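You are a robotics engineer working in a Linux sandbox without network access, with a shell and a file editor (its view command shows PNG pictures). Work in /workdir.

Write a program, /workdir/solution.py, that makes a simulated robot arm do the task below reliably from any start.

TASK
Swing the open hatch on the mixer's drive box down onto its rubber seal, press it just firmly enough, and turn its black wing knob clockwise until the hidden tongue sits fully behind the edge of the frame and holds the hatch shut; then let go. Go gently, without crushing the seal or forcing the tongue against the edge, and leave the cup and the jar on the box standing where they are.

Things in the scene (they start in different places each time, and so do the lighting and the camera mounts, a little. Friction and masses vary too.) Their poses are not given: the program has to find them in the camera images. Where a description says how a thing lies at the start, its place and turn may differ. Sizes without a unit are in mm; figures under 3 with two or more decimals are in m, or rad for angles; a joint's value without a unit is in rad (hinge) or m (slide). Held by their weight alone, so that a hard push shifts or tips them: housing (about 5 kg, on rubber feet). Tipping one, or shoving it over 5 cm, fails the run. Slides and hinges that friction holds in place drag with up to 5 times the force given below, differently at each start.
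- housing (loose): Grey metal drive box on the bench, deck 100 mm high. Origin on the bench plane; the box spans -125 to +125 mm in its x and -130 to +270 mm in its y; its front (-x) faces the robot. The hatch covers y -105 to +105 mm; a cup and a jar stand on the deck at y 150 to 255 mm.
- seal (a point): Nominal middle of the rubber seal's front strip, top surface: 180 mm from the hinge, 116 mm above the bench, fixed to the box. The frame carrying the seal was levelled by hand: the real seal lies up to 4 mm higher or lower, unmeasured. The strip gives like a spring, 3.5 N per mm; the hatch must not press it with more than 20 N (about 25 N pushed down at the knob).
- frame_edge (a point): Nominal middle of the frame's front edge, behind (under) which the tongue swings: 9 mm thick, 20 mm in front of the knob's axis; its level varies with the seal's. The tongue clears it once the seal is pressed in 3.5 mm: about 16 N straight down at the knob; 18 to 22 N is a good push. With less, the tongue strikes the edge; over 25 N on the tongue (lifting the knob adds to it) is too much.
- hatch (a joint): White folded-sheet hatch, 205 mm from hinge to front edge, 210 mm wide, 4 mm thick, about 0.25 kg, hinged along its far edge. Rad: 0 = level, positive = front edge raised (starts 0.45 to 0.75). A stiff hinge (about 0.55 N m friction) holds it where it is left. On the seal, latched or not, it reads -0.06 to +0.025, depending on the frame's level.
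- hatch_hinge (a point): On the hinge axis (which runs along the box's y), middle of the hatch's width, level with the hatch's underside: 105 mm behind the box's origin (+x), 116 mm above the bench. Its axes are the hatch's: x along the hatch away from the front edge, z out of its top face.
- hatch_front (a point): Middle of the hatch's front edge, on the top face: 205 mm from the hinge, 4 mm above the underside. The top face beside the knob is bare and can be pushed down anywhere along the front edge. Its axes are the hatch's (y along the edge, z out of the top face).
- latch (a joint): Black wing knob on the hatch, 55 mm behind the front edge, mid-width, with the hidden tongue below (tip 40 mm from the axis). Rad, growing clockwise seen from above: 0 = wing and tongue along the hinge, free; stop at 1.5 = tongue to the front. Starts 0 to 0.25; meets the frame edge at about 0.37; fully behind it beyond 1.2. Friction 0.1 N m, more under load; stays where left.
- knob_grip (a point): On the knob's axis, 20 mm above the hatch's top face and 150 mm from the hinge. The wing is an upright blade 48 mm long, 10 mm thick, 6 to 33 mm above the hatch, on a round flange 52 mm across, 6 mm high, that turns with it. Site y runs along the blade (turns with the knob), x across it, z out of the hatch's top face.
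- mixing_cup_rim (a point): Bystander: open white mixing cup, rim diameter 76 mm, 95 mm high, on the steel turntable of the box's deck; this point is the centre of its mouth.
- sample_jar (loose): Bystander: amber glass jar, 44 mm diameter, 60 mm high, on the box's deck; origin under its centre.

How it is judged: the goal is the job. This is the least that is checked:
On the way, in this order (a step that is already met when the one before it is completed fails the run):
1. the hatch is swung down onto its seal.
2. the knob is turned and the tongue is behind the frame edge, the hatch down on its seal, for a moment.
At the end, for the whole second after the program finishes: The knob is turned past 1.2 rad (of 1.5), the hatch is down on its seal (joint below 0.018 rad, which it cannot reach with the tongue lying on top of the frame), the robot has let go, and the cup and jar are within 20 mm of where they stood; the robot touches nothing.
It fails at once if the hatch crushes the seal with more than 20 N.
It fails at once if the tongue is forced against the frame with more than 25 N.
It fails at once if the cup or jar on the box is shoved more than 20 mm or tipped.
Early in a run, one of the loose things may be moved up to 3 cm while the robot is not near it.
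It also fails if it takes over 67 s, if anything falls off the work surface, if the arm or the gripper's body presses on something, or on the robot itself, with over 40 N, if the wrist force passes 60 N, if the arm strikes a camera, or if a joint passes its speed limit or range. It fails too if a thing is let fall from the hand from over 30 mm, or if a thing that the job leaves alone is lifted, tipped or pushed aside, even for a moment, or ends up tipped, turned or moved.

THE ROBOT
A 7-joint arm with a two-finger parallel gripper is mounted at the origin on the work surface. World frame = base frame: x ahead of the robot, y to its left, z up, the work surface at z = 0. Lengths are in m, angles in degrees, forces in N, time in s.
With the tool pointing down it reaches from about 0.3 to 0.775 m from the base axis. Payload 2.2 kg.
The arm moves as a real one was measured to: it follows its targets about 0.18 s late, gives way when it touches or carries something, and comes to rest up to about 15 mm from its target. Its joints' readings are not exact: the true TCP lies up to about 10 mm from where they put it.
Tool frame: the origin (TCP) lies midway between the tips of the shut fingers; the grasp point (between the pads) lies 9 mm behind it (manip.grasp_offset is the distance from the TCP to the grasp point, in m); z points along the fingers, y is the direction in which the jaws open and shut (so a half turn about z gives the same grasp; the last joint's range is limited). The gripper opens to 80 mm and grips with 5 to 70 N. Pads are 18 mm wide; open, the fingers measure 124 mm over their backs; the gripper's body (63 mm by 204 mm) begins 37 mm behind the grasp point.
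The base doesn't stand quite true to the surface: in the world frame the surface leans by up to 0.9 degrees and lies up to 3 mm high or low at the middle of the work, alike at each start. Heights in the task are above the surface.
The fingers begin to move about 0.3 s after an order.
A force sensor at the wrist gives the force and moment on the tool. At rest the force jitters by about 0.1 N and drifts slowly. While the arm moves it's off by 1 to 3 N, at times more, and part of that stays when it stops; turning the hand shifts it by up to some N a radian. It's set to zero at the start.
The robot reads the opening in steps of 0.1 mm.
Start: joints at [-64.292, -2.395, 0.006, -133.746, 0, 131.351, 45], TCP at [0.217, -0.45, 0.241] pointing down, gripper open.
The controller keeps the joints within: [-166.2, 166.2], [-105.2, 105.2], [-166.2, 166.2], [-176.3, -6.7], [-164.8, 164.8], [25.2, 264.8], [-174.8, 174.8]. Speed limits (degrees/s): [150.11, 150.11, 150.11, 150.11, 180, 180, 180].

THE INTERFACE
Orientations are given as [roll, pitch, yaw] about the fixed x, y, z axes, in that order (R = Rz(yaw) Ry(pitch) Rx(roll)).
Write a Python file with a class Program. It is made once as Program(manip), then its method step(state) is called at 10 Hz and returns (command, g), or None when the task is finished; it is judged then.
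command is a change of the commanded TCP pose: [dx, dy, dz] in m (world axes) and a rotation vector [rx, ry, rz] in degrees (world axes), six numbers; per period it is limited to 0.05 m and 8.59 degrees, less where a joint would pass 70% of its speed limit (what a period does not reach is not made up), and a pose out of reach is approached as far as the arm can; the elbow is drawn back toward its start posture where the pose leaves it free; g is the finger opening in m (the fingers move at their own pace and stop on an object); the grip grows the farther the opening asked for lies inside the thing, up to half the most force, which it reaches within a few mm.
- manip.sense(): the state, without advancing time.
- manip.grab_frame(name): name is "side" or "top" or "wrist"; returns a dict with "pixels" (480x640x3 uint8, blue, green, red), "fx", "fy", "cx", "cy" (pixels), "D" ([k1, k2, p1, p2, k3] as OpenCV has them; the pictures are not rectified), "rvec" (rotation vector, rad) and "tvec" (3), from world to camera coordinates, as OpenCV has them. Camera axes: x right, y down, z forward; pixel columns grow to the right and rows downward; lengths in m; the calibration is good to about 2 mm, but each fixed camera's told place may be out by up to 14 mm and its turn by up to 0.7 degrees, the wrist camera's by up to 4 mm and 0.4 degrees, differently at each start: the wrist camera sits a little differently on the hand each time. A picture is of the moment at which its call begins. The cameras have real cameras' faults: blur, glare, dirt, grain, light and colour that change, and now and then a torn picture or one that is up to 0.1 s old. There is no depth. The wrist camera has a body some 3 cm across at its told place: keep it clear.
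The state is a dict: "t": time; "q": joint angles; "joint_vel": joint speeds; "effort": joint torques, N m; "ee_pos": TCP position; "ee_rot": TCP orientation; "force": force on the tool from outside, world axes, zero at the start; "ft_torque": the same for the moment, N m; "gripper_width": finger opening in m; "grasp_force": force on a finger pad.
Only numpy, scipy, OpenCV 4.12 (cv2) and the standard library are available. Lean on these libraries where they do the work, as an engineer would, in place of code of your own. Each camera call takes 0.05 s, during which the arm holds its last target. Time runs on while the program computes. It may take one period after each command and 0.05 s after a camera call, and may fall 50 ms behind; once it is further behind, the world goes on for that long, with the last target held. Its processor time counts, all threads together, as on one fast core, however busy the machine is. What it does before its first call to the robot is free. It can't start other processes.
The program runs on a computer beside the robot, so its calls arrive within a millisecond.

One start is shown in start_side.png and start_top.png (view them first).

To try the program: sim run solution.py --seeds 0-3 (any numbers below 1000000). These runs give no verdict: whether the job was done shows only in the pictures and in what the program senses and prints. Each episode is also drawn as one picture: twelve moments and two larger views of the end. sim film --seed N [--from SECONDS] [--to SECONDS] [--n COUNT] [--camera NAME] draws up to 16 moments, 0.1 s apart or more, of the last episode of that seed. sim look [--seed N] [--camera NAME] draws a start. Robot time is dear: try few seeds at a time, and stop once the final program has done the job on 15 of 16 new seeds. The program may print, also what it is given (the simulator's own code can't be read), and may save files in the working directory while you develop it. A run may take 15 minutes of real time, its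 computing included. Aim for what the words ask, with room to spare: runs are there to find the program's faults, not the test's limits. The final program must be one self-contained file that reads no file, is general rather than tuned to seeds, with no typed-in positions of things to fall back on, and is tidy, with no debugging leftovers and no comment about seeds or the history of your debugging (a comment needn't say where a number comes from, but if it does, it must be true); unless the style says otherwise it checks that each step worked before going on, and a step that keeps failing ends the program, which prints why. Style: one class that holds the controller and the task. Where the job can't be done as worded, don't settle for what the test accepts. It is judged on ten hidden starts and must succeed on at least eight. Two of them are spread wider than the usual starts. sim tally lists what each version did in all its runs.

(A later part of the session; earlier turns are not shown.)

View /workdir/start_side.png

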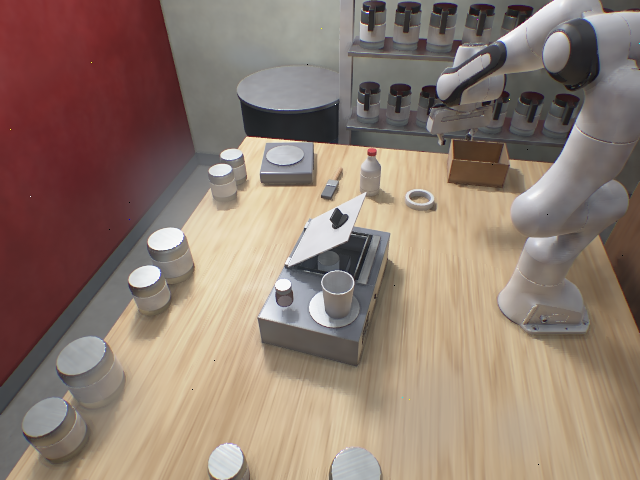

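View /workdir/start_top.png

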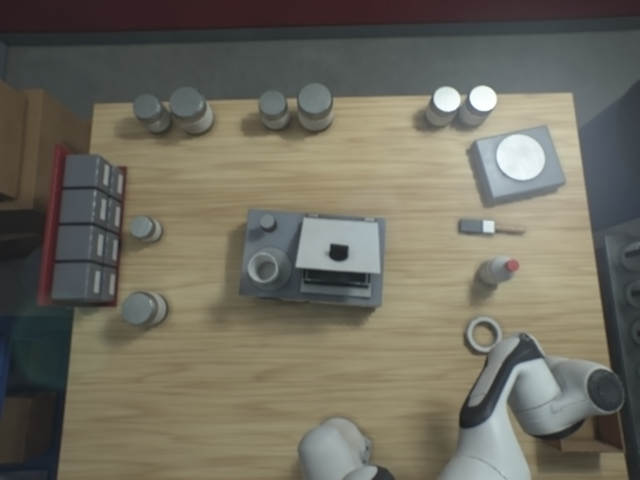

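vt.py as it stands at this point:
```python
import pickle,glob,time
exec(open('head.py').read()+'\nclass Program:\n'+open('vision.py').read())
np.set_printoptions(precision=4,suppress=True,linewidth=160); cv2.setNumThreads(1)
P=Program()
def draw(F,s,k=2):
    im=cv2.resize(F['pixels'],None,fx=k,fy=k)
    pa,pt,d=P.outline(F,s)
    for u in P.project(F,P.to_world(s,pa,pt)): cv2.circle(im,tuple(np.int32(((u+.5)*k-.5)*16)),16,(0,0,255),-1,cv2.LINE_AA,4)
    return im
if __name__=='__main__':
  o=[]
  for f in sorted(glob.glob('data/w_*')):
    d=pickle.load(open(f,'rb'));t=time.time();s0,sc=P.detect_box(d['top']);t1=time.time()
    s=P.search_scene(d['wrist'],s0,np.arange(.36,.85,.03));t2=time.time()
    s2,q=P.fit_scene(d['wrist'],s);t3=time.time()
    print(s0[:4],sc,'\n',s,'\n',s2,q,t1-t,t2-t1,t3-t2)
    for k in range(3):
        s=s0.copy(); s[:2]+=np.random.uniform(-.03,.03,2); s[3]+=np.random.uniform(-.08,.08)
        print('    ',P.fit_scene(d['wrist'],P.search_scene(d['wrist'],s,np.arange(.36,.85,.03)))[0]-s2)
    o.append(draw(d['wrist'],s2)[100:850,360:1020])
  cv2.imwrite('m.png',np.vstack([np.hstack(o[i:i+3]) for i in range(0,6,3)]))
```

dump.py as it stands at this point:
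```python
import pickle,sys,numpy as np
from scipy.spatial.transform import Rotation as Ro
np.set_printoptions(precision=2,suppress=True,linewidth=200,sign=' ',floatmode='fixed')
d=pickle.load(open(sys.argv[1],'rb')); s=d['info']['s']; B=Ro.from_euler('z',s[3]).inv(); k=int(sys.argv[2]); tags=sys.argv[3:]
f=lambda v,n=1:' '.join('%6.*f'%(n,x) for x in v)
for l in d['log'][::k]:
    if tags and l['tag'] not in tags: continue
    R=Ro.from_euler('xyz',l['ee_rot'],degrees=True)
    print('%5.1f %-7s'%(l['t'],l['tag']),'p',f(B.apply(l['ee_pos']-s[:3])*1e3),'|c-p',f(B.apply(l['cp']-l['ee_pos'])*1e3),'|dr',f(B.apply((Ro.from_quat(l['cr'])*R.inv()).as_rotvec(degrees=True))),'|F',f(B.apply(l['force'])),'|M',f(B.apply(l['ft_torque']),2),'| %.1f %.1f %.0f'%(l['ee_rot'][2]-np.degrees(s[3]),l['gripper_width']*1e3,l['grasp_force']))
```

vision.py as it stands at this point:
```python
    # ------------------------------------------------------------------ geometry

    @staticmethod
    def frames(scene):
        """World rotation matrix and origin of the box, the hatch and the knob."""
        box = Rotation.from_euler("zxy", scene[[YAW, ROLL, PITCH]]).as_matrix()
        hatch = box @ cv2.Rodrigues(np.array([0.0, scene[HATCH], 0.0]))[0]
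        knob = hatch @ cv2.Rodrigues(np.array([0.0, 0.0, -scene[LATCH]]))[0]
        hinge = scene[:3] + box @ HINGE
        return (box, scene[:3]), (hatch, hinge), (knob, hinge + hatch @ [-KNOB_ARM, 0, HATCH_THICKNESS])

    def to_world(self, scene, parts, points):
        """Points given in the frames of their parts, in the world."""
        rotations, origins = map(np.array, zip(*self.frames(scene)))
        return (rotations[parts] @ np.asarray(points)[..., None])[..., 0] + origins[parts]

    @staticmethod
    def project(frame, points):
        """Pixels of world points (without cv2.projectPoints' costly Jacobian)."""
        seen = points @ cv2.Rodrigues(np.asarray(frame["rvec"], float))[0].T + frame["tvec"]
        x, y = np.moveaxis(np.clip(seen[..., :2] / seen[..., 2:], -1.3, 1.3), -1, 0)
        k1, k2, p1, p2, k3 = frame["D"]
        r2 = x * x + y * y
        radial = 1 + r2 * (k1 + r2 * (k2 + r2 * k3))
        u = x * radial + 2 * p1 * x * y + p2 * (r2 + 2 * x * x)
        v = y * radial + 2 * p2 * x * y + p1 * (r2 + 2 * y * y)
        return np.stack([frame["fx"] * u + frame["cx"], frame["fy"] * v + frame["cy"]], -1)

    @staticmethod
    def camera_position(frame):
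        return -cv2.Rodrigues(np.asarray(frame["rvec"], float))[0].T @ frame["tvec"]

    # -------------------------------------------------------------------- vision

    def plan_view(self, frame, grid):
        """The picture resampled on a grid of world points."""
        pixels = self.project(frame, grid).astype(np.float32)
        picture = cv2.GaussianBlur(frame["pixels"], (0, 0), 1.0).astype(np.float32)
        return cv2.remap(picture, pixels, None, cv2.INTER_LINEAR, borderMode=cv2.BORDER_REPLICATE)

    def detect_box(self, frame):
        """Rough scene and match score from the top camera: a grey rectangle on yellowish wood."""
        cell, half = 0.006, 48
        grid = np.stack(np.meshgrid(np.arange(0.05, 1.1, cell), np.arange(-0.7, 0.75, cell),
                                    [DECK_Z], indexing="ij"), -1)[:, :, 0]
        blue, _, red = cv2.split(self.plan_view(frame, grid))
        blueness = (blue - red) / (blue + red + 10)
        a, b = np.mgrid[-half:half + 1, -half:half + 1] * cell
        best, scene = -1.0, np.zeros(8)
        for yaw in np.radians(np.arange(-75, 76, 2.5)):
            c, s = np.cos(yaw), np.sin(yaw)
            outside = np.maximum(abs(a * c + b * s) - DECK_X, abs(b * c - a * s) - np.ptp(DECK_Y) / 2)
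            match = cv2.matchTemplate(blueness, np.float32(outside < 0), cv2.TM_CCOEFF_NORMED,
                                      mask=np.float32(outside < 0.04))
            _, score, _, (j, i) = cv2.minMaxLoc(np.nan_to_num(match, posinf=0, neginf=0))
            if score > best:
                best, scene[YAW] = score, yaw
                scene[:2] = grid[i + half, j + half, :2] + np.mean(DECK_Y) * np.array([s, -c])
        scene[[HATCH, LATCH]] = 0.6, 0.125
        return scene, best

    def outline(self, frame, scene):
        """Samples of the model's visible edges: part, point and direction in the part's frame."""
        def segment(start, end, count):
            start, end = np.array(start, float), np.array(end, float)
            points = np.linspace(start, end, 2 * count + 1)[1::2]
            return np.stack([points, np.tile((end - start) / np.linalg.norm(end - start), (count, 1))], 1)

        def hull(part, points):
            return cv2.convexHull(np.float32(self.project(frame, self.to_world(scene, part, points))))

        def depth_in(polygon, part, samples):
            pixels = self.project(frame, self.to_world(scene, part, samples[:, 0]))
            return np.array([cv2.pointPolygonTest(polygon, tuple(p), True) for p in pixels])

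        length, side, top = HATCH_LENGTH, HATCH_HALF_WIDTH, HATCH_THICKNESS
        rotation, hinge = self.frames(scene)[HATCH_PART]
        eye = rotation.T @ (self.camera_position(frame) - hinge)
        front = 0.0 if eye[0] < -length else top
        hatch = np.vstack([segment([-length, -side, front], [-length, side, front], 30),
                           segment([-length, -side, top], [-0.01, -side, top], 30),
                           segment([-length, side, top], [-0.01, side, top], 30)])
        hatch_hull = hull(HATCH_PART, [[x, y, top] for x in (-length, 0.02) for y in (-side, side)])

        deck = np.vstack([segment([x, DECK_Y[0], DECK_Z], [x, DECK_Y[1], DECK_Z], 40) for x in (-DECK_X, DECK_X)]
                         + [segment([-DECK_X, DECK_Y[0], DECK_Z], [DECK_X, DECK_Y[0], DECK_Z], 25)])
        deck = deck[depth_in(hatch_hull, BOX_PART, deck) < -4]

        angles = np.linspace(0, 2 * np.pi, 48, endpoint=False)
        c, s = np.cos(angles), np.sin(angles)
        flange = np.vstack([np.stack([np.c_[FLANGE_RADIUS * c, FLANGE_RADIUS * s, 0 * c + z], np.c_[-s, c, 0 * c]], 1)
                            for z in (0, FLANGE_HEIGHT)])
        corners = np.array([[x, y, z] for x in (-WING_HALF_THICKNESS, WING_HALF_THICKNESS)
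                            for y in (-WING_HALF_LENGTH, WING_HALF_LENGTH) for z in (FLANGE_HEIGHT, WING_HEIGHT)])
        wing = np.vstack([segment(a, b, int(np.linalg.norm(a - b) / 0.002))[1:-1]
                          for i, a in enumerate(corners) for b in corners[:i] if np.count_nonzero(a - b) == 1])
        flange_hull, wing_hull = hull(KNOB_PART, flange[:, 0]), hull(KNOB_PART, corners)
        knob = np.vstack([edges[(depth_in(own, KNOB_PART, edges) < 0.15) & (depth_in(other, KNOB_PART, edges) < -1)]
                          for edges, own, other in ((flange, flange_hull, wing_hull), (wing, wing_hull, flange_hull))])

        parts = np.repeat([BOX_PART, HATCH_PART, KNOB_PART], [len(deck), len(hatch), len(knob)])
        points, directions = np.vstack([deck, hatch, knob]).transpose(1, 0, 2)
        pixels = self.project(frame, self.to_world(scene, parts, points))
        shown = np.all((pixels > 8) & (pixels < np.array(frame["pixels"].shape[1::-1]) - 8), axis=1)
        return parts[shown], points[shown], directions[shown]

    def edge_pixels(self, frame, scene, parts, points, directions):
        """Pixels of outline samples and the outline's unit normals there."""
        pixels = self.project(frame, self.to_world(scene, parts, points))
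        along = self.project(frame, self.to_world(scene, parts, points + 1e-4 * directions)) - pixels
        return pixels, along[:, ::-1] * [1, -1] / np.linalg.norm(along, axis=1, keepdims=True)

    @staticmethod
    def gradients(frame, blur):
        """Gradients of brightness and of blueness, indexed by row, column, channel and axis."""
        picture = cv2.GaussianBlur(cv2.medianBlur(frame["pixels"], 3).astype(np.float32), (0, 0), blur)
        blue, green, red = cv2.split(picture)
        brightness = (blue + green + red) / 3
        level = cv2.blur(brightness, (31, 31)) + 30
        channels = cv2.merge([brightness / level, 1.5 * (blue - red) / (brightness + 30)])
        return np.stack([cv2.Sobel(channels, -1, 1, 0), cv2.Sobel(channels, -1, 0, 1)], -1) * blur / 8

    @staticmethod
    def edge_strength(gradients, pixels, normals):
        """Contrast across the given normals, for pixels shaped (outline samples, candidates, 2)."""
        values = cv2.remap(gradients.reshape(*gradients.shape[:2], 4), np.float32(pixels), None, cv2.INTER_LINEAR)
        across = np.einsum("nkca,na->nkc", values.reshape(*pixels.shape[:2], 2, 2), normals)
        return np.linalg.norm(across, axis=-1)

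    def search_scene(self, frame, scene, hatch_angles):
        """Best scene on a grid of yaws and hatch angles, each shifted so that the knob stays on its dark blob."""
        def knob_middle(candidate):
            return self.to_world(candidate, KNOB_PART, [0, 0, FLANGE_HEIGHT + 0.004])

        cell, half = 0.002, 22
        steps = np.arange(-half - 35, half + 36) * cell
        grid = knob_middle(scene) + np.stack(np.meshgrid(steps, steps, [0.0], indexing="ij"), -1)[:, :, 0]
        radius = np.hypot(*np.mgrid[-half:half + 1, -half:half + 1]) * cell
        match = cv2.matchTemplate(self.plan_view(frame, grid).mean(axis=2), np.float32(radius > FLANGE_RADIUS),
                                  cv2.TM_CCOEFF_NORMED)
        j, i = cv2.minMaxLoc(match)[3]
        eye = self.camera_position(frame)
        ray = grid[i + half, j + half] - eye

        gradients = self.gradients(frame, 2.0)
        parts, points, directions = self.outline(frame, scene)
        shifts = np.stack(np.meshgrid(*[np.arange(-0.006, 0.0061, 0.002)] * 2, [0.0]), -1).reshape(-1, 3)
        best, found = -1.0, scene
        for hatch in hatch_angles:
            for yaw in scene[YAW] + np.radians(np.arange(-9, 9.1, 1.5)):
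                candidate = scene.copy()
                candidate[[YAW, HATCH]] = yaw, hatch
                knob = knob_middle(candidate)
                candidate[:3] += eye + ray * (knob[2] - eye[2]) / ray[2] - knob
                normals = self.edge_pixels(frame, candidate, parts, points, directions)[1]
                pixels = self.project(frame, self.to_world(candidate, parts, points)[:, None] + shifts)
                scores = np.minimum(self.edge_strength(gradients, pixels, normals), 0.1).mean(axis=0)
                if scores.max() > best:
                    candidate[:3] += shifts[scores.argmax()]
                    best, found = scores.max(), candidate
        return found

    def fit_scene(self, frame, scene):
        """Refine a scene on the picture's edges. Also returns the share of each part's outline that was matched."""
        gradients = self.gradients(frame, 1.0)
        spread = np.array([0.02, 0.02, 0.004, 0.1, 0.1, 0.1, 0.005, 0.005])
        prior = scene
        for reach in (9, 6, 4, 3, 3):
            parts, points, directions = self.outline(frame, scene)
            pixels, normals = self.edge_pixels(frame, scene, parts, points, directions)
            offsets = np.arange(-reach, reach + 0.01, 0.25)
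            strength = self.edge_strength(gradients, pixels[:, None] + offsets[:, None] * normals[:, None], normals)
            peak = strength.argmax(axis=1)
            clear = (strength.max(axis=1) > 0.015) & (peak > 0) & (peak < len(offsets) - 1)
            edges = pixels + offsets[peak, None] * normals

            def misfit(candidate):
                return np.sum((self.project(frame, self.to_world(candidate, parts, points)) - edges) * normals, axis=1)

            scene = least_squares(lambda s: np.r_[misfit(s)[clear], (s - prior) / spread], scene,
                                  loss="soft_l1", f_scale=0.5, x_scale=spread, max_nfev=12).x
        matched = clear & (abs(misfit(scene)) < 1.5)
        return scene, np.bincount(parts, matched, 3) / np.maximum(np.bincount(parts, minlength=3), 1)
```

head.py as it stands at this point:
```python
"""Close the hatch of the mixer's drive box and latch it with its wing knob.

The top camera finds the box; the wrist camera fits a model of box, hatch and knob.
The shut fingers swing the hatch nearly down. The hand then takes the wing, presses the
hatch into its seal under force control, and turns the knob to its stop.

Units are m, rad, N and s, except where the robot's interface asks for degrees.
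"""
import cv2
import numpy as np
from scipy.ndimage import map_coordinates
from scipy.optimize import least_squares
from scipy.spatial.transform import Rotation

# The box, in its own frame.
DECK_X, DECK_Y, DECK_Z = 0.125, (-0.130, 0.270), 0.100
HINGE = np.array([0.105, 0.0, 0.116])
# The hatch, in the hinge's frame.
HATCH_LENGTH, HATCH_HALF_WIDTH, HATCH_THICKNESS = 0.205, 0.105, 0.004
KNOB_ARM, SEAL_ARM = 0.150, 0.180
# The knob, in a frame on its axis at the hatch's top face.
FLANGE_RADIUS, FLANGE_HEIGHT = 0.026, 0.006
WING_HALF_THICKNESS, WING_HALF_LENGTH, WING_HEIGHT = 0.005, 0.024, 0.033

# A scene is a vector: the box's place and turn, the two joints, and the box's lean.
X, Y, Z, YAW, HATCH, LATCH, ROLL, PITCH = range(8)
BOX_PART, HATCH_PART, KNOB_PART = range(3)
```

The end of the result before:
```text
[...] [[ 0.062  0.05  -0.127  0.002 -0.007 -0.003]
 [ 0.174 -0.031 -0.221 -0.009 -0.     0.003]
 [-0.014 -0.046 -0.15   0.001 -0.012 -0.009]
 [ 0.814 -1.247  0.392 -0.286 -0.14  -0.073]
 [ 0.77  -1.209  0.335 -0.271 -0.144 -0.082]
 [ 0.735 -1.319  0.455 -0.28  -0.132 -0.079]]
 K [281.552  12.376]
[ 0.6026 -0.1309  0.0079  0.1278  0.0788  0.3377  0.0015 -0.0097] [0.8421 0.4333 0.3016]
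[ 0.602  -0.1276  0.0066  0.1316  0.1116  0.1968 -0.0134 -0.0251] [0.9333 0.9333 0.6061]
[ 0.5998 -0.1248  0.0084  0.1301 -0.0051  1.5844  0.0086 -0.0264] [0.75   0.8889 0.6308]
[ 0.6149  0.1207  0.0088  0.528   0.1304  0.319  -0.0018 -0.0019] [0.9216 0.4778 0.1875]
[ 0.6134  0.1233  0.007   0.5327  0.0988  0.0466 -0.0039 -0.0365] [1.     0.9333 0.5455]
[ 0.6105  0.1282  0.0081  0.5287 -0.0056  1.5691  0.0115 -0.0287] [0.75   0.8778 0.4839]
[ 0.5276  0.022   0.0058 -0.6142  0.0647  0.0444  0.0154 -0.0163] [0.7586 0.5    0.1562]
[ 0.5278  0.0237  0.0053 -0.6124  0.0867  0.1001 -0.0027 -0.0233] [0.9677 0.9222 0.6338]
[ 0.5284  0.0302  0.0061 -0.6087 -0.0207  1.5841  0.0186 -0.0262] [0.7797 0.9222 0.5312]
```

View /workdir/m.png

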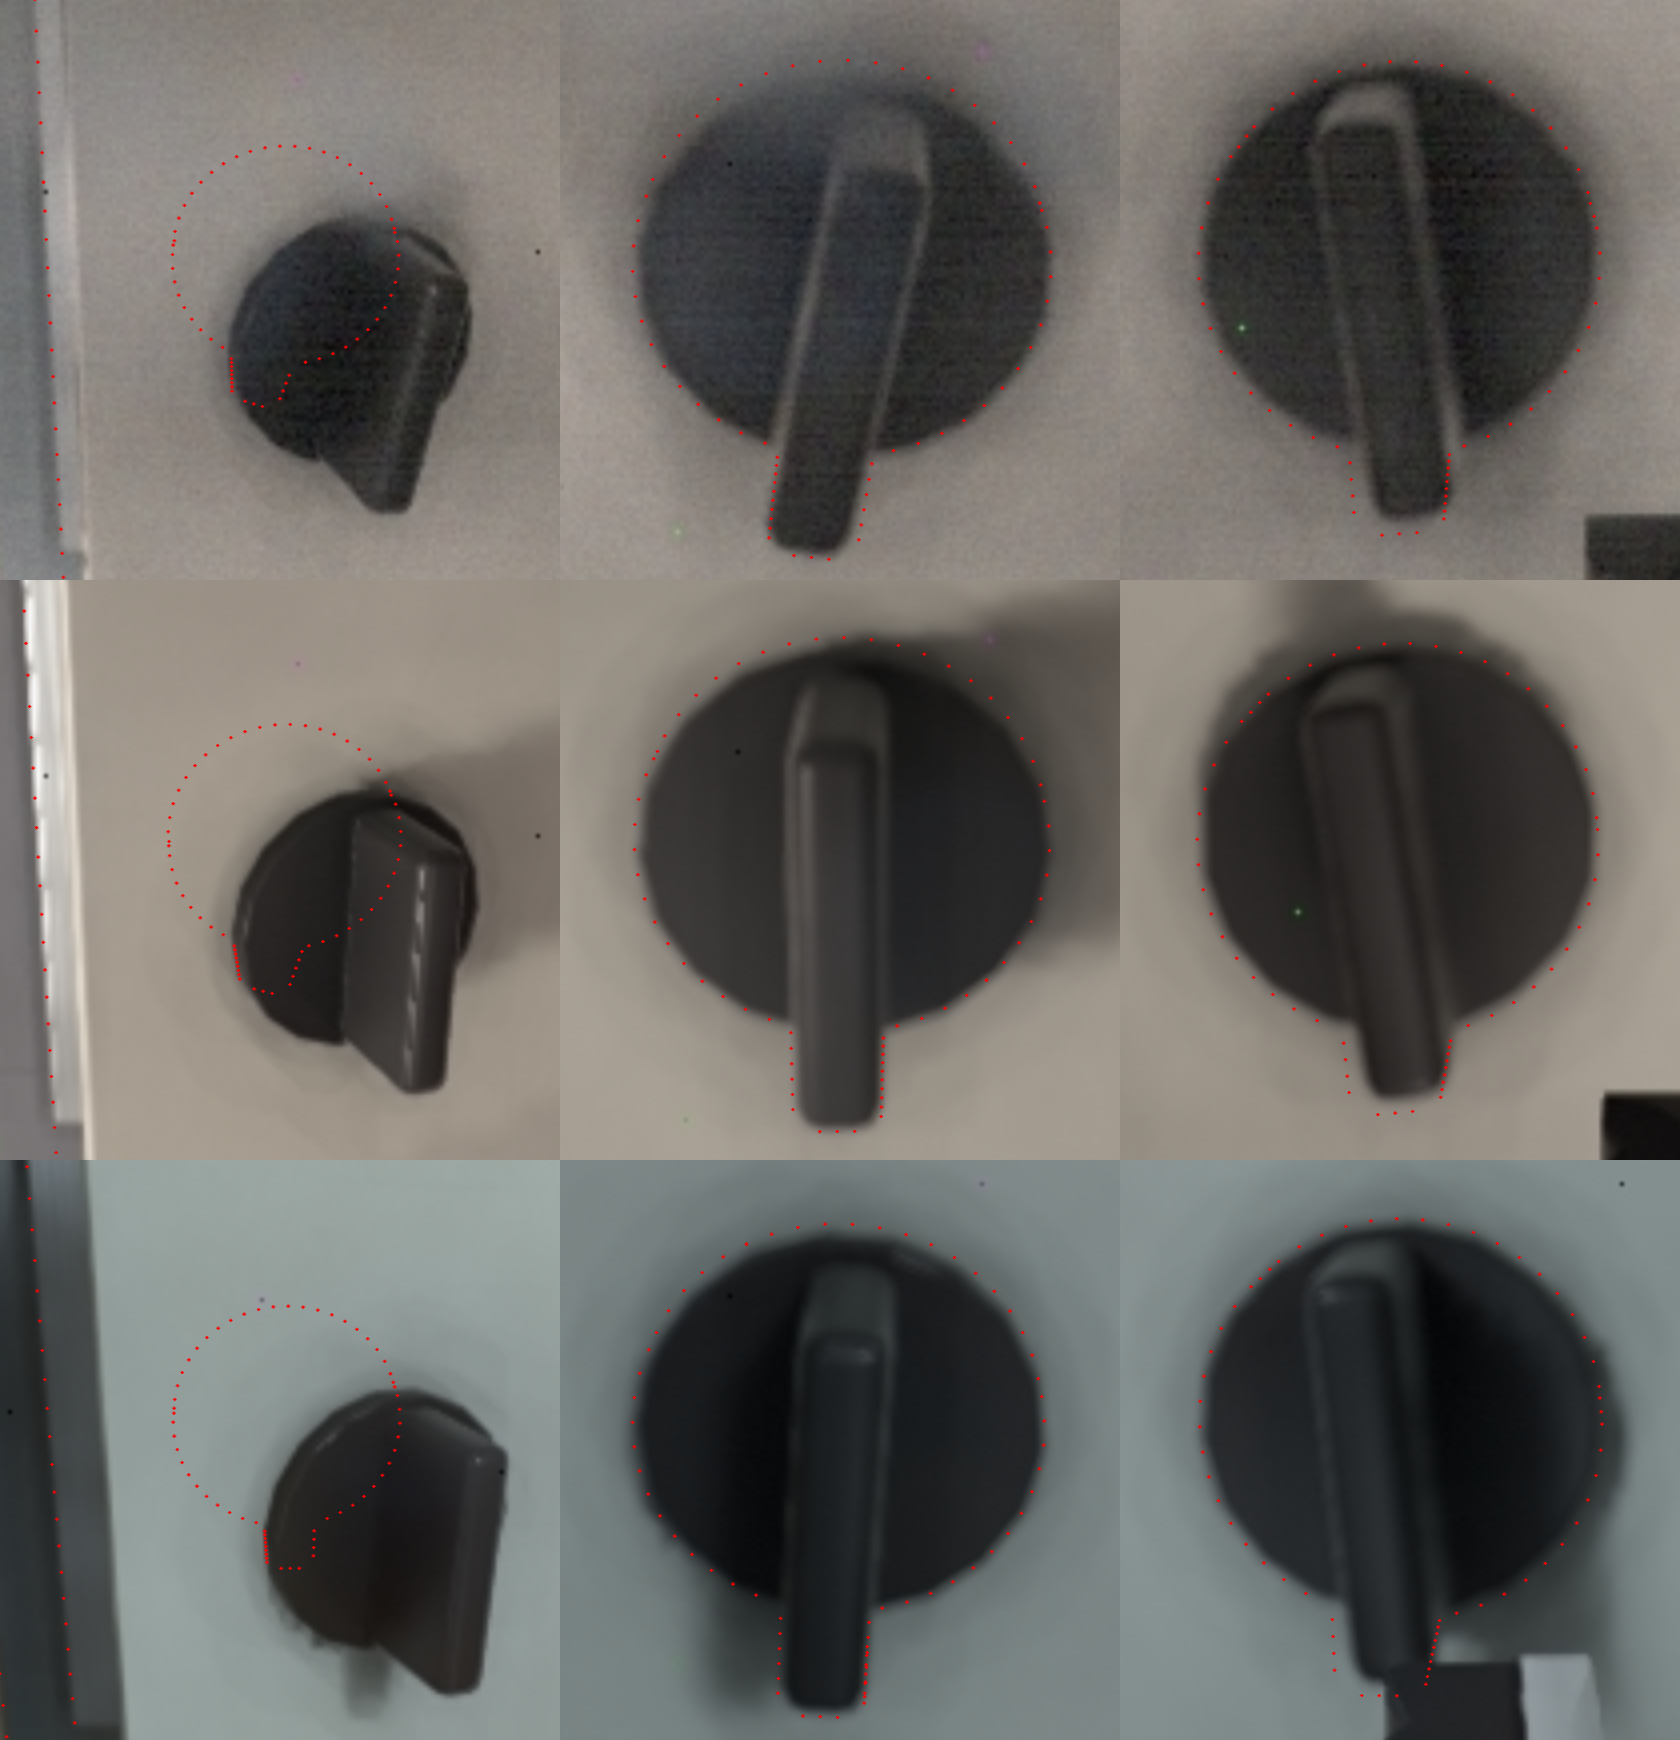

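```bash
cd /workdir; python3 - <<'E'
s=open('vision.py').read()
s=s.replace('''                            for z in (0, FLANGE_HEIGHT)])
        corners = np.array([[x, y, z] for x in (-WING_HALF_THICKNESS, WING_HALF_THICKNESS)
                            for y in (-WING_HALF_LENGTH, WING_HALF_LENGTH) for z in (FLANGE_HEIGHT, WING_HEIGHT)])
        wing = np.vstack([segment(a, b, int(np.linalg.norm(a - b) / 0.002))[1:-1]
                          for i, a in enumerate(corners) for b in corners[:i] if np.count_nonzero(a - b) == 1])
''','''                            for z in FLANGE_RIM])
        ring = np.array([[1, 1, 1], [-1, 1, 1], [-1, -1, 1], [1, -1, 1]])
        foot, crest = ring * WING_FOOT, ring * WING_CREST
        corners = np.vstack([foot, crest])
        wing = np.vstack([segment(a, b, int(np.linalg.norm(a - b) / 0.001))[1:-1]
                          for a, b in (*zip(foot, crest), *zip(crest, np.roll(crest, 1, axis=0)))])
''')
open('vision.py','w').write(s)
s=open('head.py').read()
s=s.replace('''# The knob, in a frame on its axis at the hatch's top face.
FLANGE_RADIUS, FLANGE_HEIGHT = 0.026, 0.006
WING_HALF_THICKNESS, WING_HALF_LENGTH, WING_HEIGHT = 0.005, 0.024, 0.033
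''','''# The knob, in a frame on its axis at the hatch's top face.
FLANGE_HEIGHT, WING_THICKNESS = 0.006, 0.010
# Its outline as the camera sees it: the flange's rim is rounded and the wing tapers.
FLANGE_RADIUS, FLANGE_RIM = 0.0255, (0.003, 0.005)
WING_FOOT, WING_CREST = (0.005, 0.024, 0.006), (0.004, 0.0228, 0.0325)
''')
open('head.py','w').write(s)
E
cat > tune.py <<'E'
import vt
from vt import *
D=[]
for f in sorted(glob.glob('data/e_*')):
    d=pickle.load(open(f,'rb')); D+=[d['pics'][i][:2] for i in (1,4)]
for f in sorted(glob.glob('data/w_*')):
    d=pickle.load(open(f,'rb')); D.append((d['wrist'],P.search_scene(d['wrist'],P.detect_box(d['top'])[0],np.arange(.36,.85,.03))))
for R,rim,cr in [(.0255,(.003,.005),(.004,.0228,.0325)),(.0255,(.001,.005),(.004,.0228,.0325)),(.0255,(.004,.005),(.004,.0228,.0325)),(.025,(.003,.005),(.004,.0228,.0325)),(.026,(.004,.005),(.004,.0228,.0325)),(.0255,(.003,.005),(.0035,.022,.0325)),(.0255,(.003,.005),(.004,.022,.0315))]:
    vt.FLANGE_RADIUS,vt.FLANGE_RIM,vt.WING_CREST=R,rim,cr
    r=[P.fit_scene(F,s) for F,s in D]
    print(R,rim,cr,np.mean([q for s,q in r],0),'\n',np.round([q[2] for s,q in r],2),'\n',np.round([s[5] for s,q in r],2))
E
python3 tune.py
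```

```text
0.0255 (0.003, 0.005) (0.004, 0.0228, 0.0325) [0.9454 0.8806 0.9238] 
 [0.92 0.88 0.98 0.98 0.98 0.72 1.   0.97 0.86 1.   0.88 0.92] 
 [0.23 1.53 0.04 1.53 0.1  1.53 0.21 0.05 0.12 0.21 0.05 0.17]
0.0255 (0.001, 0.005) (0.004, 0.0228, 0.0325) [0.9457 0.8778 0.9472] 
 [0.88 0.88 0.97 0.98 0.98 0.75 0.99 0.99 0.97 1.   0.99 1.  ] 
 [0.22 1.53 0.04 1.53 0.1  1.52 0.23 0.06 0.12 0.21 0.04 0.17]
0.0255 (0.004, 0.005) (0.004, 0.0228, 0.0325) [0.9454 0.8769 0.898 ] 
 [0.9  0.88 0.98 0.96 0.97 0.71 0.99 0.88 0.8  0.97 0.85 0.88] 
 [0.22 1.53 0.04 1.53 0.1  1.53 0.21 0.04 0.12 0.21 0.05 0.17]
0.025 (0.003, 0.005) (0.004, 0.0228, 0.0325) [0.9468 0.8833 0.854 ] 
 [0.81 0.8  0.91 0.91 0.86 0.7  1.   0.86 0.78 0.87 0.86 0.88] 
 [0.22 1.54 0.04 1.53 0.1  1.51 0.22 0.06 0.11 0.22 0.05 0.17]
0.026 (0.004, 0.005) (0.004, 0.0228, 0.0325) [0.9442 0.875  0.9156] 
 [0.88 0.9  0.96 0.92 0.98 0.75 1.   0.95 0.84 1.   0.88 0.94] 
 [0.22 1.54 0.04 1.53 0.09 1.54 0.22 0.05 0.11 0.2  0.05 0.18]
0.0255 (0.003, 0.005) (0.0035, 0.022, 0.0325) [0.9444 0.8769 0.8601] 
 [0.84 0.83 0.83 0.9  0.8  0.71 0.99 0.9  0.78 0.99 0.88 0.87] 
 [0.22 1.54 0.04 1.52 0.12 1.51 0.22 0.06 0.13 0.21 0.07 0.19]
0.0255 (0.003, 0.005) (0.004, 0.022, 0.0315) [0.944  0.8806 0.8485] 
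 [0.83 0.82 0.91 0.89 0.92 0.71 0.97 0.84 0.74 0.89 0.85 0.83] 
 [0.22 1.53 0.04 1.53 0.1  1.52 0.21 0.05 0.13 0.21 0.07 0.19]
```

```bash
cd /workdir; python3 - <<'E'
s=open('head.py').read()
s=s.replace("(0.003, 0.005)","(0.0015, 0.005)").replace("from scipy.ndimage import map_coordinates\n","").replace("import cv2\n","from collections import deque\n\nimport cv2\n",1)
s+='''
PERIOD = 0.1
TIME_LIMIT = 62.0           # leaves time to let go
SENSOR_TO_TCP = 0.21        # the wrist sensor's moments are about a point this far behind the TCP
FULLY_OPEN, AROUND_WING, SHUT = 0.08, 0.028, 0.0

# Axes (x, y, z, rx, ry, rz) on which the arm's standing error is integrated away.
ALL_AXES = np.array([1, 1, 1, 1, 1, 1])
ALL_BUT_HEIGHT = np.array([1, 1, 0, 1, 1, 1])
TILT_ONLY = np.array([0, 0, 0, 1, 1, 0])

AJAR = 0.11                 # hatch angle at which the swing ends, short of the highest seal
SEAL_FORCES = (16.0, 17.0, 18.0)    # try by try; the tongue clears above 12.3 N, the limit is 20 N
EDGE_ZONE = (0.31, 0.52)    # knob angles around the tongue's meeting with the frame's edge
LATCHED, KNOB_STOP = 1.3, 1.5


class Program:
    """Controller and task. The task is a generator: it sets the goal, then yields for one period."""

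'''
open('head.py','w').write(s)
s=open('vision.py').read()
s=s.replace('''                    best, found = scores.max(), candidate
        return found
''','''                    best, found = scores.max(), candidate
        return found

    def search_latch(self, frame, scene):
        """The scene with the knob's angle that best explains the edges around it."""
        gradients = self.gradients(frame, 1.5)

        def score(candidate):
            parts, points, directions = self.outline(frame, candidate)
            pixels, normals = self.edge_pixels(frame, candidate, parts, points, directions)
            return self.edge_strength(gradients, pixels[:, None], normals)[parts == KNOB_PART].mean()

        candidates = np.tile(scene, (18, 1))
        candidates[:, LATCH] = np.linspace(-0.1, 1.6, len(candidates))
        return max(candidates, key=score)
''')
s=s.replace("0.1, 0.1, 0.1, 0.005, 0.005]","0.1, 0.1, 0.1, 0.008, 0.008]")
s+='''
    def look(self, hatch_angles):
        """Measure the scene with the wrist camera, the arm at rest."""
        for _ in range(4):
            frame = self.manip.grab_frame("wrist")
            scene, _ = self.fit_scene(frame, self.search_scene(frame, self.scene, hatch_angles))
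            scene, matched = self.fit_scene(frame, self.search_latch(frame, scene))
            if matched[HATCH_PART] > 0.55 and matched[KNOB_PART] > 0.5:
                self.scene = scene
                return
            self.goal = self.goal + self.frames(self.scene)[BOX_PART][0] @ [0.006, -0.004, 0.008]
            yield from self.wait(0.7)
        raise RuntimeError("the wrist camera cannot make out the hatch and its knob")
'''
open('vision.py','w').write(s)
E
cat > ctl.py <<'E'
    def __init__(self, manip):
        self.manip = manip
        self.task = self.run()
        self.scene = np.zeros(8)
        self.hinge_drag = 0.0       # moment that just moves the hatch down, off the seal
        self.goal = self.heading = self.sent = None
        self.opening = FULLY_OPEN
        self.tracked = np.zeros(6)
        self.trim = np.zeros(6)
        self.past_goals = deque(maxlen=3)       # as many periods as the arm lags
        self.readings = deque(maxlen=5)
        self.bias = np.zeros(6)

    # ---------------------------------------------------------------- controller

    def step(self, state):
        self.state = state
        self.position = np.array(state["ee_pos"])
        self.rotation = Rotation.from_euler("xyz", state["ee_rot"], degrees=True)
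        self.readings.append(np.r_[state["force"], state["ft_torque"]])
        if self.sent is None:
            self.sent = self.position, self.rotation
            self.goal, self.heading = self.position, np.radians(state["ee_rot"][2])
        try:
            next(self.task)
        except StopIteration:
            return None

        if self.past_goals:
            limit = np.repeat([0.02, 0.08], 3)
            self.trim = np.clip(self.trim + 0.12 * self.tracked * self.pose_error(*self.past_goals[0]), -limit, limit)
        self.past_goals.append((self.goal, self.goal_rotation()))
        position = self.goal + self.trim[:3]
        rotation = Rotation.from_rotvec(self.trim[3:]) * self.goal_rotation()
        command = np.r_[position - self.sent[0], (rotation * self.sent[1].inv()).as_rotvec(degrees=True)]
        self.sent = position, rotation
        return command, self.opening

    def goal_rotation(self):
        """Fingers pointing squarely down at the box, turned to the heading."""
        return Rotation.from_euler("xy", self.scene[[ROLL, PITCH]]) * Rotation.from_euler("xz", [np.pi, self.heading])

    def pose_error(self, position, rotation):
        return np.r_[position - self.position, (rotation * self.rotation.inv()).as_rotvec()]

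    def wait(self, seconds):
        for _ in range(round(seconds / PERIOD)):
            yield

    def move(self, position, heading, seconds):
        """Move smoothly along a straight line through free space."""
        start, start_heading = self.goal, self.heading
        for u in np.linspace(0, 1, round(seconds / PERIOD) + 1)[1:]:
            u = u * u * (3 - 2 * u)
            self.goal = start + u * (position - start)
            self.heading = start_heading + u * (heading - start_heading)
            yield
            if np.linalg.norm(self.wrench()[0]) > 25:
                raise RuntimeError("the hand ran into something")

    def settle(self):
        """Let the arm reach its goal and come to rest there."""
        self.tracked = ALL_AXES
        for _ in range(15):
            error = self.pose_error(self.goal, self.goal_rotation())
            if np.linalg.norm(error[:3]) < 0.002 and np.linalg.norm(error[3:]) < 0.015:
                break
            yield
        self.tracked = np.zeros(6)
        yield from self.wait(0.5)
        if np.linalg.norm(self.goal - self.position) > 0.015:
            raise RuntimeError("the arm cannot reach its goal")

    def tare(self):
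        self.bias = np.median(self.readings, axis=0)

    def wrench(self):
        """Force on the tool and its moment about the TCP, in world axes."""
        force, moment = np.split(self.readings[-1] - self.bias, 2)
        return force, moment - np.cross(self.rotation.apply([0, 0, SENSOR_TO_TCP]), force)

    def hinge_moment(self):
        """Closing moment that the hand puts on the hatch, wherever and however it touches it."""
        axes, hinge = self.frames(self.scene)[HATCH_PART]
        force, moment = self.wrench()
        return (np.cross(self.position - hinge, force) + moment) @ axes[:, 1]

    def knob_moment(self):
        """Clockwise moment that the hand puts on the knob."""
        return self.wrench()[1] @ self.up()

    def knob_angle(self):
        """The knob's angle while the fingers hold its wing."""
        heading = self.heading - self.pose_error(self.goal, self.goal_rotation())[5]
        return self.wing_heading(0.0) - heading

    def push(self, moment, top_speed=0.01):
        """One period of force control: seek a closing moment on the hatch and give way sideways."""
        up, force = self.up(), self.wrench()[0]
        speed = np.clip(0.002 * (moment - self.hinge_moment()) / KNOB_ARM, -top_speed, top_speed)
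        sideways = force - (force @ up) * up
        sideways *= max(0.0, 1 - 1.5 / max(np.linalg.norm(sideways), 1e-6))
        self.goal = self.goal + PERIOD * (0.001 * sideways - speed * up)
        yield
        if self.state["t"] > TIME_LIMIT:
            raise RuntimeError("time has run out")

    # ---------------------------------------------------------------------- task

    def run(self):
        try:
            yield from self.find_box()
            yield from self.swing_hatch()
            for _ in range(2):
                yield from self.land_on_seal()
                yield from self.grip_wing()
                yield from self.press_and_turn()
                yield from self.let_go()
                yield from self.look_at_knob()
                if self.scene[LATCH] > LATCHED and self.scene[HATCH] < 0.04:
                    print(f"Latched: knob at {self.scene[LATCH]:.2f} rad, hatch at {self.scene[HATCH]:.3f} rad.")
                    return
            raise RuntimeError("the hatch does not look latched")
        except RuntimeError as error:
            print(f"Stopped: {error}.")
            yield from self.withdraw()

    def find_box(self):
        """Find the box in the top camera, then measure it from above with the wrist camera."""
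        for _ in range(4):
            self.scene, score = self.detect_box(self.manip.grab_frame("top"))
            if score > 0.7:
                break
            yield from self.wait(0.3)
        else:
            raise RuntimeError("the top camera does not show the box")
        yield from self.move(self.goal + [0, 0, 0.08], self.heading, 0.7)
        yield from self.move(self.to_world(self.scene, BOX_PART, [-0.04, 0.04, 0.39]), self.wing_heading(0.0), 3.2)
        yield from self.settle()
        yield from self.look(np.arange(0.33, 0.9, 0.03))

    def swing_hatch(self):
        """Push the hatch down with shut fingers, beside the knob, until it is just ajar."""
        def push_point(angle):
            scene = self.scene.copy()
            scene[HATCH] = angle
            return self.to_world(scene, HATCH_PART, [-0.178, -0.06, HATCH_THICKNESS])

        for _ in range(2):
            start = self.scene[HATCH]
            angle, moments = start + 0.17, []
            self.opening = SHUT
            yield from self.move(self.goal + self.up() * max(0, push_point(angle)[2] - self.goal[2]), self.heading, 0.3)
            yield from self.move(push_point(angle), self.wing_heading(0.0), 1.8)
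            yield from self.settle()
            self.tare()
            self.tracked = TILT_ONLY
            reached = angle
            while reached > AJAR:
                angle -= PERIOD * (0.2 if reached > AJAR + 0.09 else 0.08)
                self.goal = push_point(angle)
                yield
                axes, origin = self.frames(self.scene)[BOX_PART]
                x, _, z = axes.T @ (self.position - origin) - HINGE
                reached = np.arctan2(z - HATCH_THICKNESS, -x)
                if reached < start - 0.06:
                    moments.append(self.hinge_moment())
                limit = np.median(moments) + 1.5 if len(moments) > 3 else 4.0
                if self.hinge_moment() > limit or angle < reached - 0.3:
                    break
            self.hinge_drag = np.median(moments[-8:]) if moments else self.hinge_drag
            self.scene[HATCH] = reached
            self.goal = self.position
            yield from self.move(self.goal + 0.05 * self.up(), self.heading, 0.8)
            yield from self.look_at_knob()
            if self.scene[HATCH] < AJAR + 0.08:
                return
        raise RuntimeError("the hatch does not swing down")

    def look_at_knob(self):
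        self.opening = FULLY_OPEN
        self.tracked = ALL_AXES
        toward_camera = self.goal_rotation().apply([1, 0, 0])
        yield from self.move(self.on_knob(0.095) - 0.005 * toward_camera, self.heading, 1.3)
        yield from self.settle()
        yield from self.look(self.scene[HATCH] + np.arange(-0.09, 0.1, 0.03))

    def land_on_seal(self):
        """Straddle the wing and, with the fingertips on the flange, lower the hatch onto its seal."""
        self.opening = AROUND_WING
        self.tracked = ALL_AXES
        yield from self.move(self.on_knob(0.05), self.wing_heading(self.scene[LATCH]), 1.0)
        yield from self.settle()
        self.tare()
        self.tracked = ALL_BUT_HEIGHT
        flange, heights, moments = self.on_knob(FLANGE_HEIGHT) @ self.up(), [], []
        while self.hinge_moment() < self.hinge_drag + 0.9:
            heights.append(self.position @ self.up() - flange)
            moments.append(self.hinge_moment())
            if heights[-1] < -0.016 - KNOB_ARM * self.scene[HATCH] or len(heights) > 130:
                raise RuntimeError("the hatch does not meet its seal")
            if heights[-1] < 0.006:
                self.tracked = TILT_ONLY
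            self.goal = self.goal - PERIOD * (0.025 if heights[-1] > 0.014 else 0.008) * self.up()
            yield
        if self.position @ self.up() - flange > 0.010:
            raise RuntimeError("a finger came down on top of the wing")

        # The last stretch before the seal gives the hinge's drag afresh, with the sensor's present offset.
        above_seal = np.array(heights) - heights[-1]
        coasting = np.array(moments)[(above_seal > 0.002) & (above_seal < 0.006)]
        if len(coasting) and abs(np.median(coasting) - self.hinge_drag) < 0.4:
            self.hinge_drag = np.median(coasting)
        self.scene[HATCH] = 0.0

    def grip_wing(self):
        """Shut the fingers on the wing, bearing lightly on the hatch so that the hand can centre itself."""
        self.opening = SHUT
        for _ in range(14):
            yield from self.push(0.3)
        if abs(self.state["gripper_width"] - WING_THICKNESS) > 0.004 or self.state["grasp_force"] < 15:
            raise RuntimeError("the fingers did not grip the wing")
        across = self.rotation.apply([0, 1, 0])
        self.scene[:3] += across * (across @ (self.position - self.on_knob(FLANGE_HEIGHT)))

    def press_and_turn(self):
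        """Press the seal in and turn the knob; if the tongue catches, back off and press a little harder."""
        for attempt, seal_force in enumerate(SEAL_FORCES):
            pressed = self.hinge_drag + seal_force * SEAL_ARM
            for _ in range(90):
                if self.hinge_moment() > pressed - 0.04:
                    break
                yield from self.push(pressed + 0.12)
            else:
                raise RuntimeError("the push on the seal does not build up")
            # Friction now holds the hatch in place; easing off keeps jolts from driving it deeper.
            hold = pressed - 0.5 * self.hinge_drag - 0.15
            if (yield from self.turn_knob(hold, 0.25 + 0.1 * attempt)):
                return
            for _ in range(6):
                self.heading += 0.03
                yield from self.push(hold)
        raise RuntimeError("the tongue keeps catching on the frame")

    def turn_knob(self, hold, tolerance):
        """Turn until the knob resists by `tolerance` more than its friction. True if that is at its stop."""
        free_until = max(EDGE_ZONE[0], self.knob_angle() + 0.05)
        friction = 0.0
        while self.knob_angle() < KNOB_STOP + 0.08:
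            angle, moment = self.knob_angle(), self.knob_moment()
            if angle < free_until:
                friction = min(max(friction, moment), 0.8)
            elif EDGE_ZONE[1] < angle < LATCHED:
                friction += 0.15 * (min(moment, 0.8) - friction)
            if moment > friction + tolerance:
                break
            if EDGE_ZONE[0] - 0.1 < angle < EDGE_ZONE[1] or angle > KNOB_STOP - 0.15:
                speed = 0.12
            else:
                speed = 0.2 if angle < EDGE_ZONE[1] else 0.4
            self.heading -= PERIOD * speed
            yield from self.push(hold)
        self.scene[LATCH] = self.knob_angle()
        return self.scene[LATCH] > LATCHED

    def let_go(self):
        """Take the twist and the push off the knob without lifting it, open the fingers and rise."""
        for _ in range(35):
            if self.hinge_moment() < 0.5 and self.knob_moment() < 0.15:
                break
            self.heading += 0.02 * np.clip(self.knob_moment(), 0.0, 0.5)
            yield from self.push(0.0, top_speed=0.025)
        self.opening = AROUND_WING + 0.012
        yield from self.wait(0.7)
        if self.state["gripper_width"] < AROUND_WING:
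            raise RuntimeError("the fingers did not open")
        self.goal = self.position
        self.tracked = ALL_AXES
        yield from self.move(self.goal + 0.045 * self.up(), self.heading, 0.9)

    def withdraw(self):
        """After a failure: relax, open the fingers and back straight up."""
        self.tracked = np.zeros(6)
        self.goal, self.opening = self.position, max(self.opening, AROUND_WING + 0.012)
        yield from self.wait(0.8)
        for _ in range(12):
            self.goal = self.goal + [0, 0, 0.006]
            yield
        yield from self.wait(0.3)

E
python3 - <<'E'
s=open('/workdir/vision.py').read()
s=s.replace('''    @staticmethod
    def project(''','''    def up(self):
        return self.frames(self.scene)[BOX_PART][0][:, 2]

    def on_knob(self, height):
        """The point at a height straight above the knob's foot."""
        return self.frames(self.scene)[KNOB_PART][1] + height * self.up()

    def wing_heading(self, latch):
        """The hand's heading that sets the jaws across the wing at a given knob angle."""
        return self.scene[YAW] + np.pi / 2 - latch

    @staticmethod
    def project(''',1)
open('/workdir/vision.py','w').write(s)
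E
cat head.py ctl.py vision.py > solution.py
cat > devtail.py <<'E'


_Base = Program
class Program(_Base):
    def __init__(self, manip):
        super().__init__(manip); self.log=[]; self.pics=[]; self.notes=[]
    def fit_scene(self, frame, scene):
        s,q=super().fit_scene(frame,scene); self.pics.append((frame,s.copy(),q,scene.copy(),self.state['t'])); return s,q
    def detect_box(self, frame):
        r=super().detect_box(frame); self.top=(frame,r[0].copy(),r[1]); return r
    def step(self, st):
        r=super().step(st)
        g=self.task; names=[]
        while g is not None and hasattr(g,'gi_code'): names.append(g.gi_code.co_name); g=g.gi_yieldfrom
        names=[n for n in names if n not in('run','push','wait')]
        self.log.append(dict(st,tag='/'.join(n[:8] for n in names[-2:]),cp=self.sent[0],goal=self.goal,cr=self.sent[1].as_quat(),w=np.r_[self.wrench()],hm=self.hinge_moment(),km=self.knob_moment(),ka=self.knob_angle(),drag=self.hinge_drag,scene=self.scene.copy()))
        if r is None:
            import pickle,time,os
            n='data/r_%d.pkl'%int(time.time()*1e6); print(n)
            pickle.dump(dict(log=self.log,pics=self.pics,top=self.top),open(n,'wb'))
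        return r
E
cat > go.sh <<'E'
cat solution.py devtail.py > dev.py
sim run dev.py --seeds $1 > out_$1.txt; grep -v -E "drawn|printed" out_$1.txt | sed 's/peaks (.*): /peaks /'
python3 - out_$1.txt <<'P'
import sys,re,os
seed=None
for l in open(sys.argv[1]):
    m=re.match(r'seed (\d+):',l)
    if m: seed=m[1]
    m=re.search(r'data/r_\d+.pkl',l)
    if m: os.rename(m[0],f'data/seed{seed}.pkl')
P
E
cat > dump.py <<'E'
import pickle,sys,numpy as np
from scipy.spatial.transform import Rotation as Ro
np.set_printoptions(precision=3,suppress=True,linewidth=200)
d=pickle.load(open(f'data/seed{sys.argv[1]}.pkl','rb')); s=d['log'][-1]['scene']; B=Ro.from_euler('z',s[3]).inv(); k=int(sys.argv[2]); tags=sys.argv[3:]
f=lambda v,n=1:' '.join('%6.*f'%(n,x) for x in v)
print(d['top'][1:])
for p in d['pics']: print('%.1f'%p[4],p[1],p[2])
for l in d['log'][::k]:
    if tags and not any(t in l['tag'] for t in tags): continue
    print('%5.1f %-17s'%(l['t'],l['tag']),'p',f(B.apply(l['ee_pos']-s[:3])*1e3),'|c-p',f(B.apply(l['cp']-l['ee_pos'])*1e3),'|F',f(B.apply(l['w'][:3])),'|M',f(B.apply(l['w'][3:]),2),'|hm %.2f drag %.2f ka %.3f w %.1f'%(l['hm'],l['drag'],l['ka'],l['gripper_width']*1e3))
E
bash go.sh 6-8; python3 dump.py 8 2
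```

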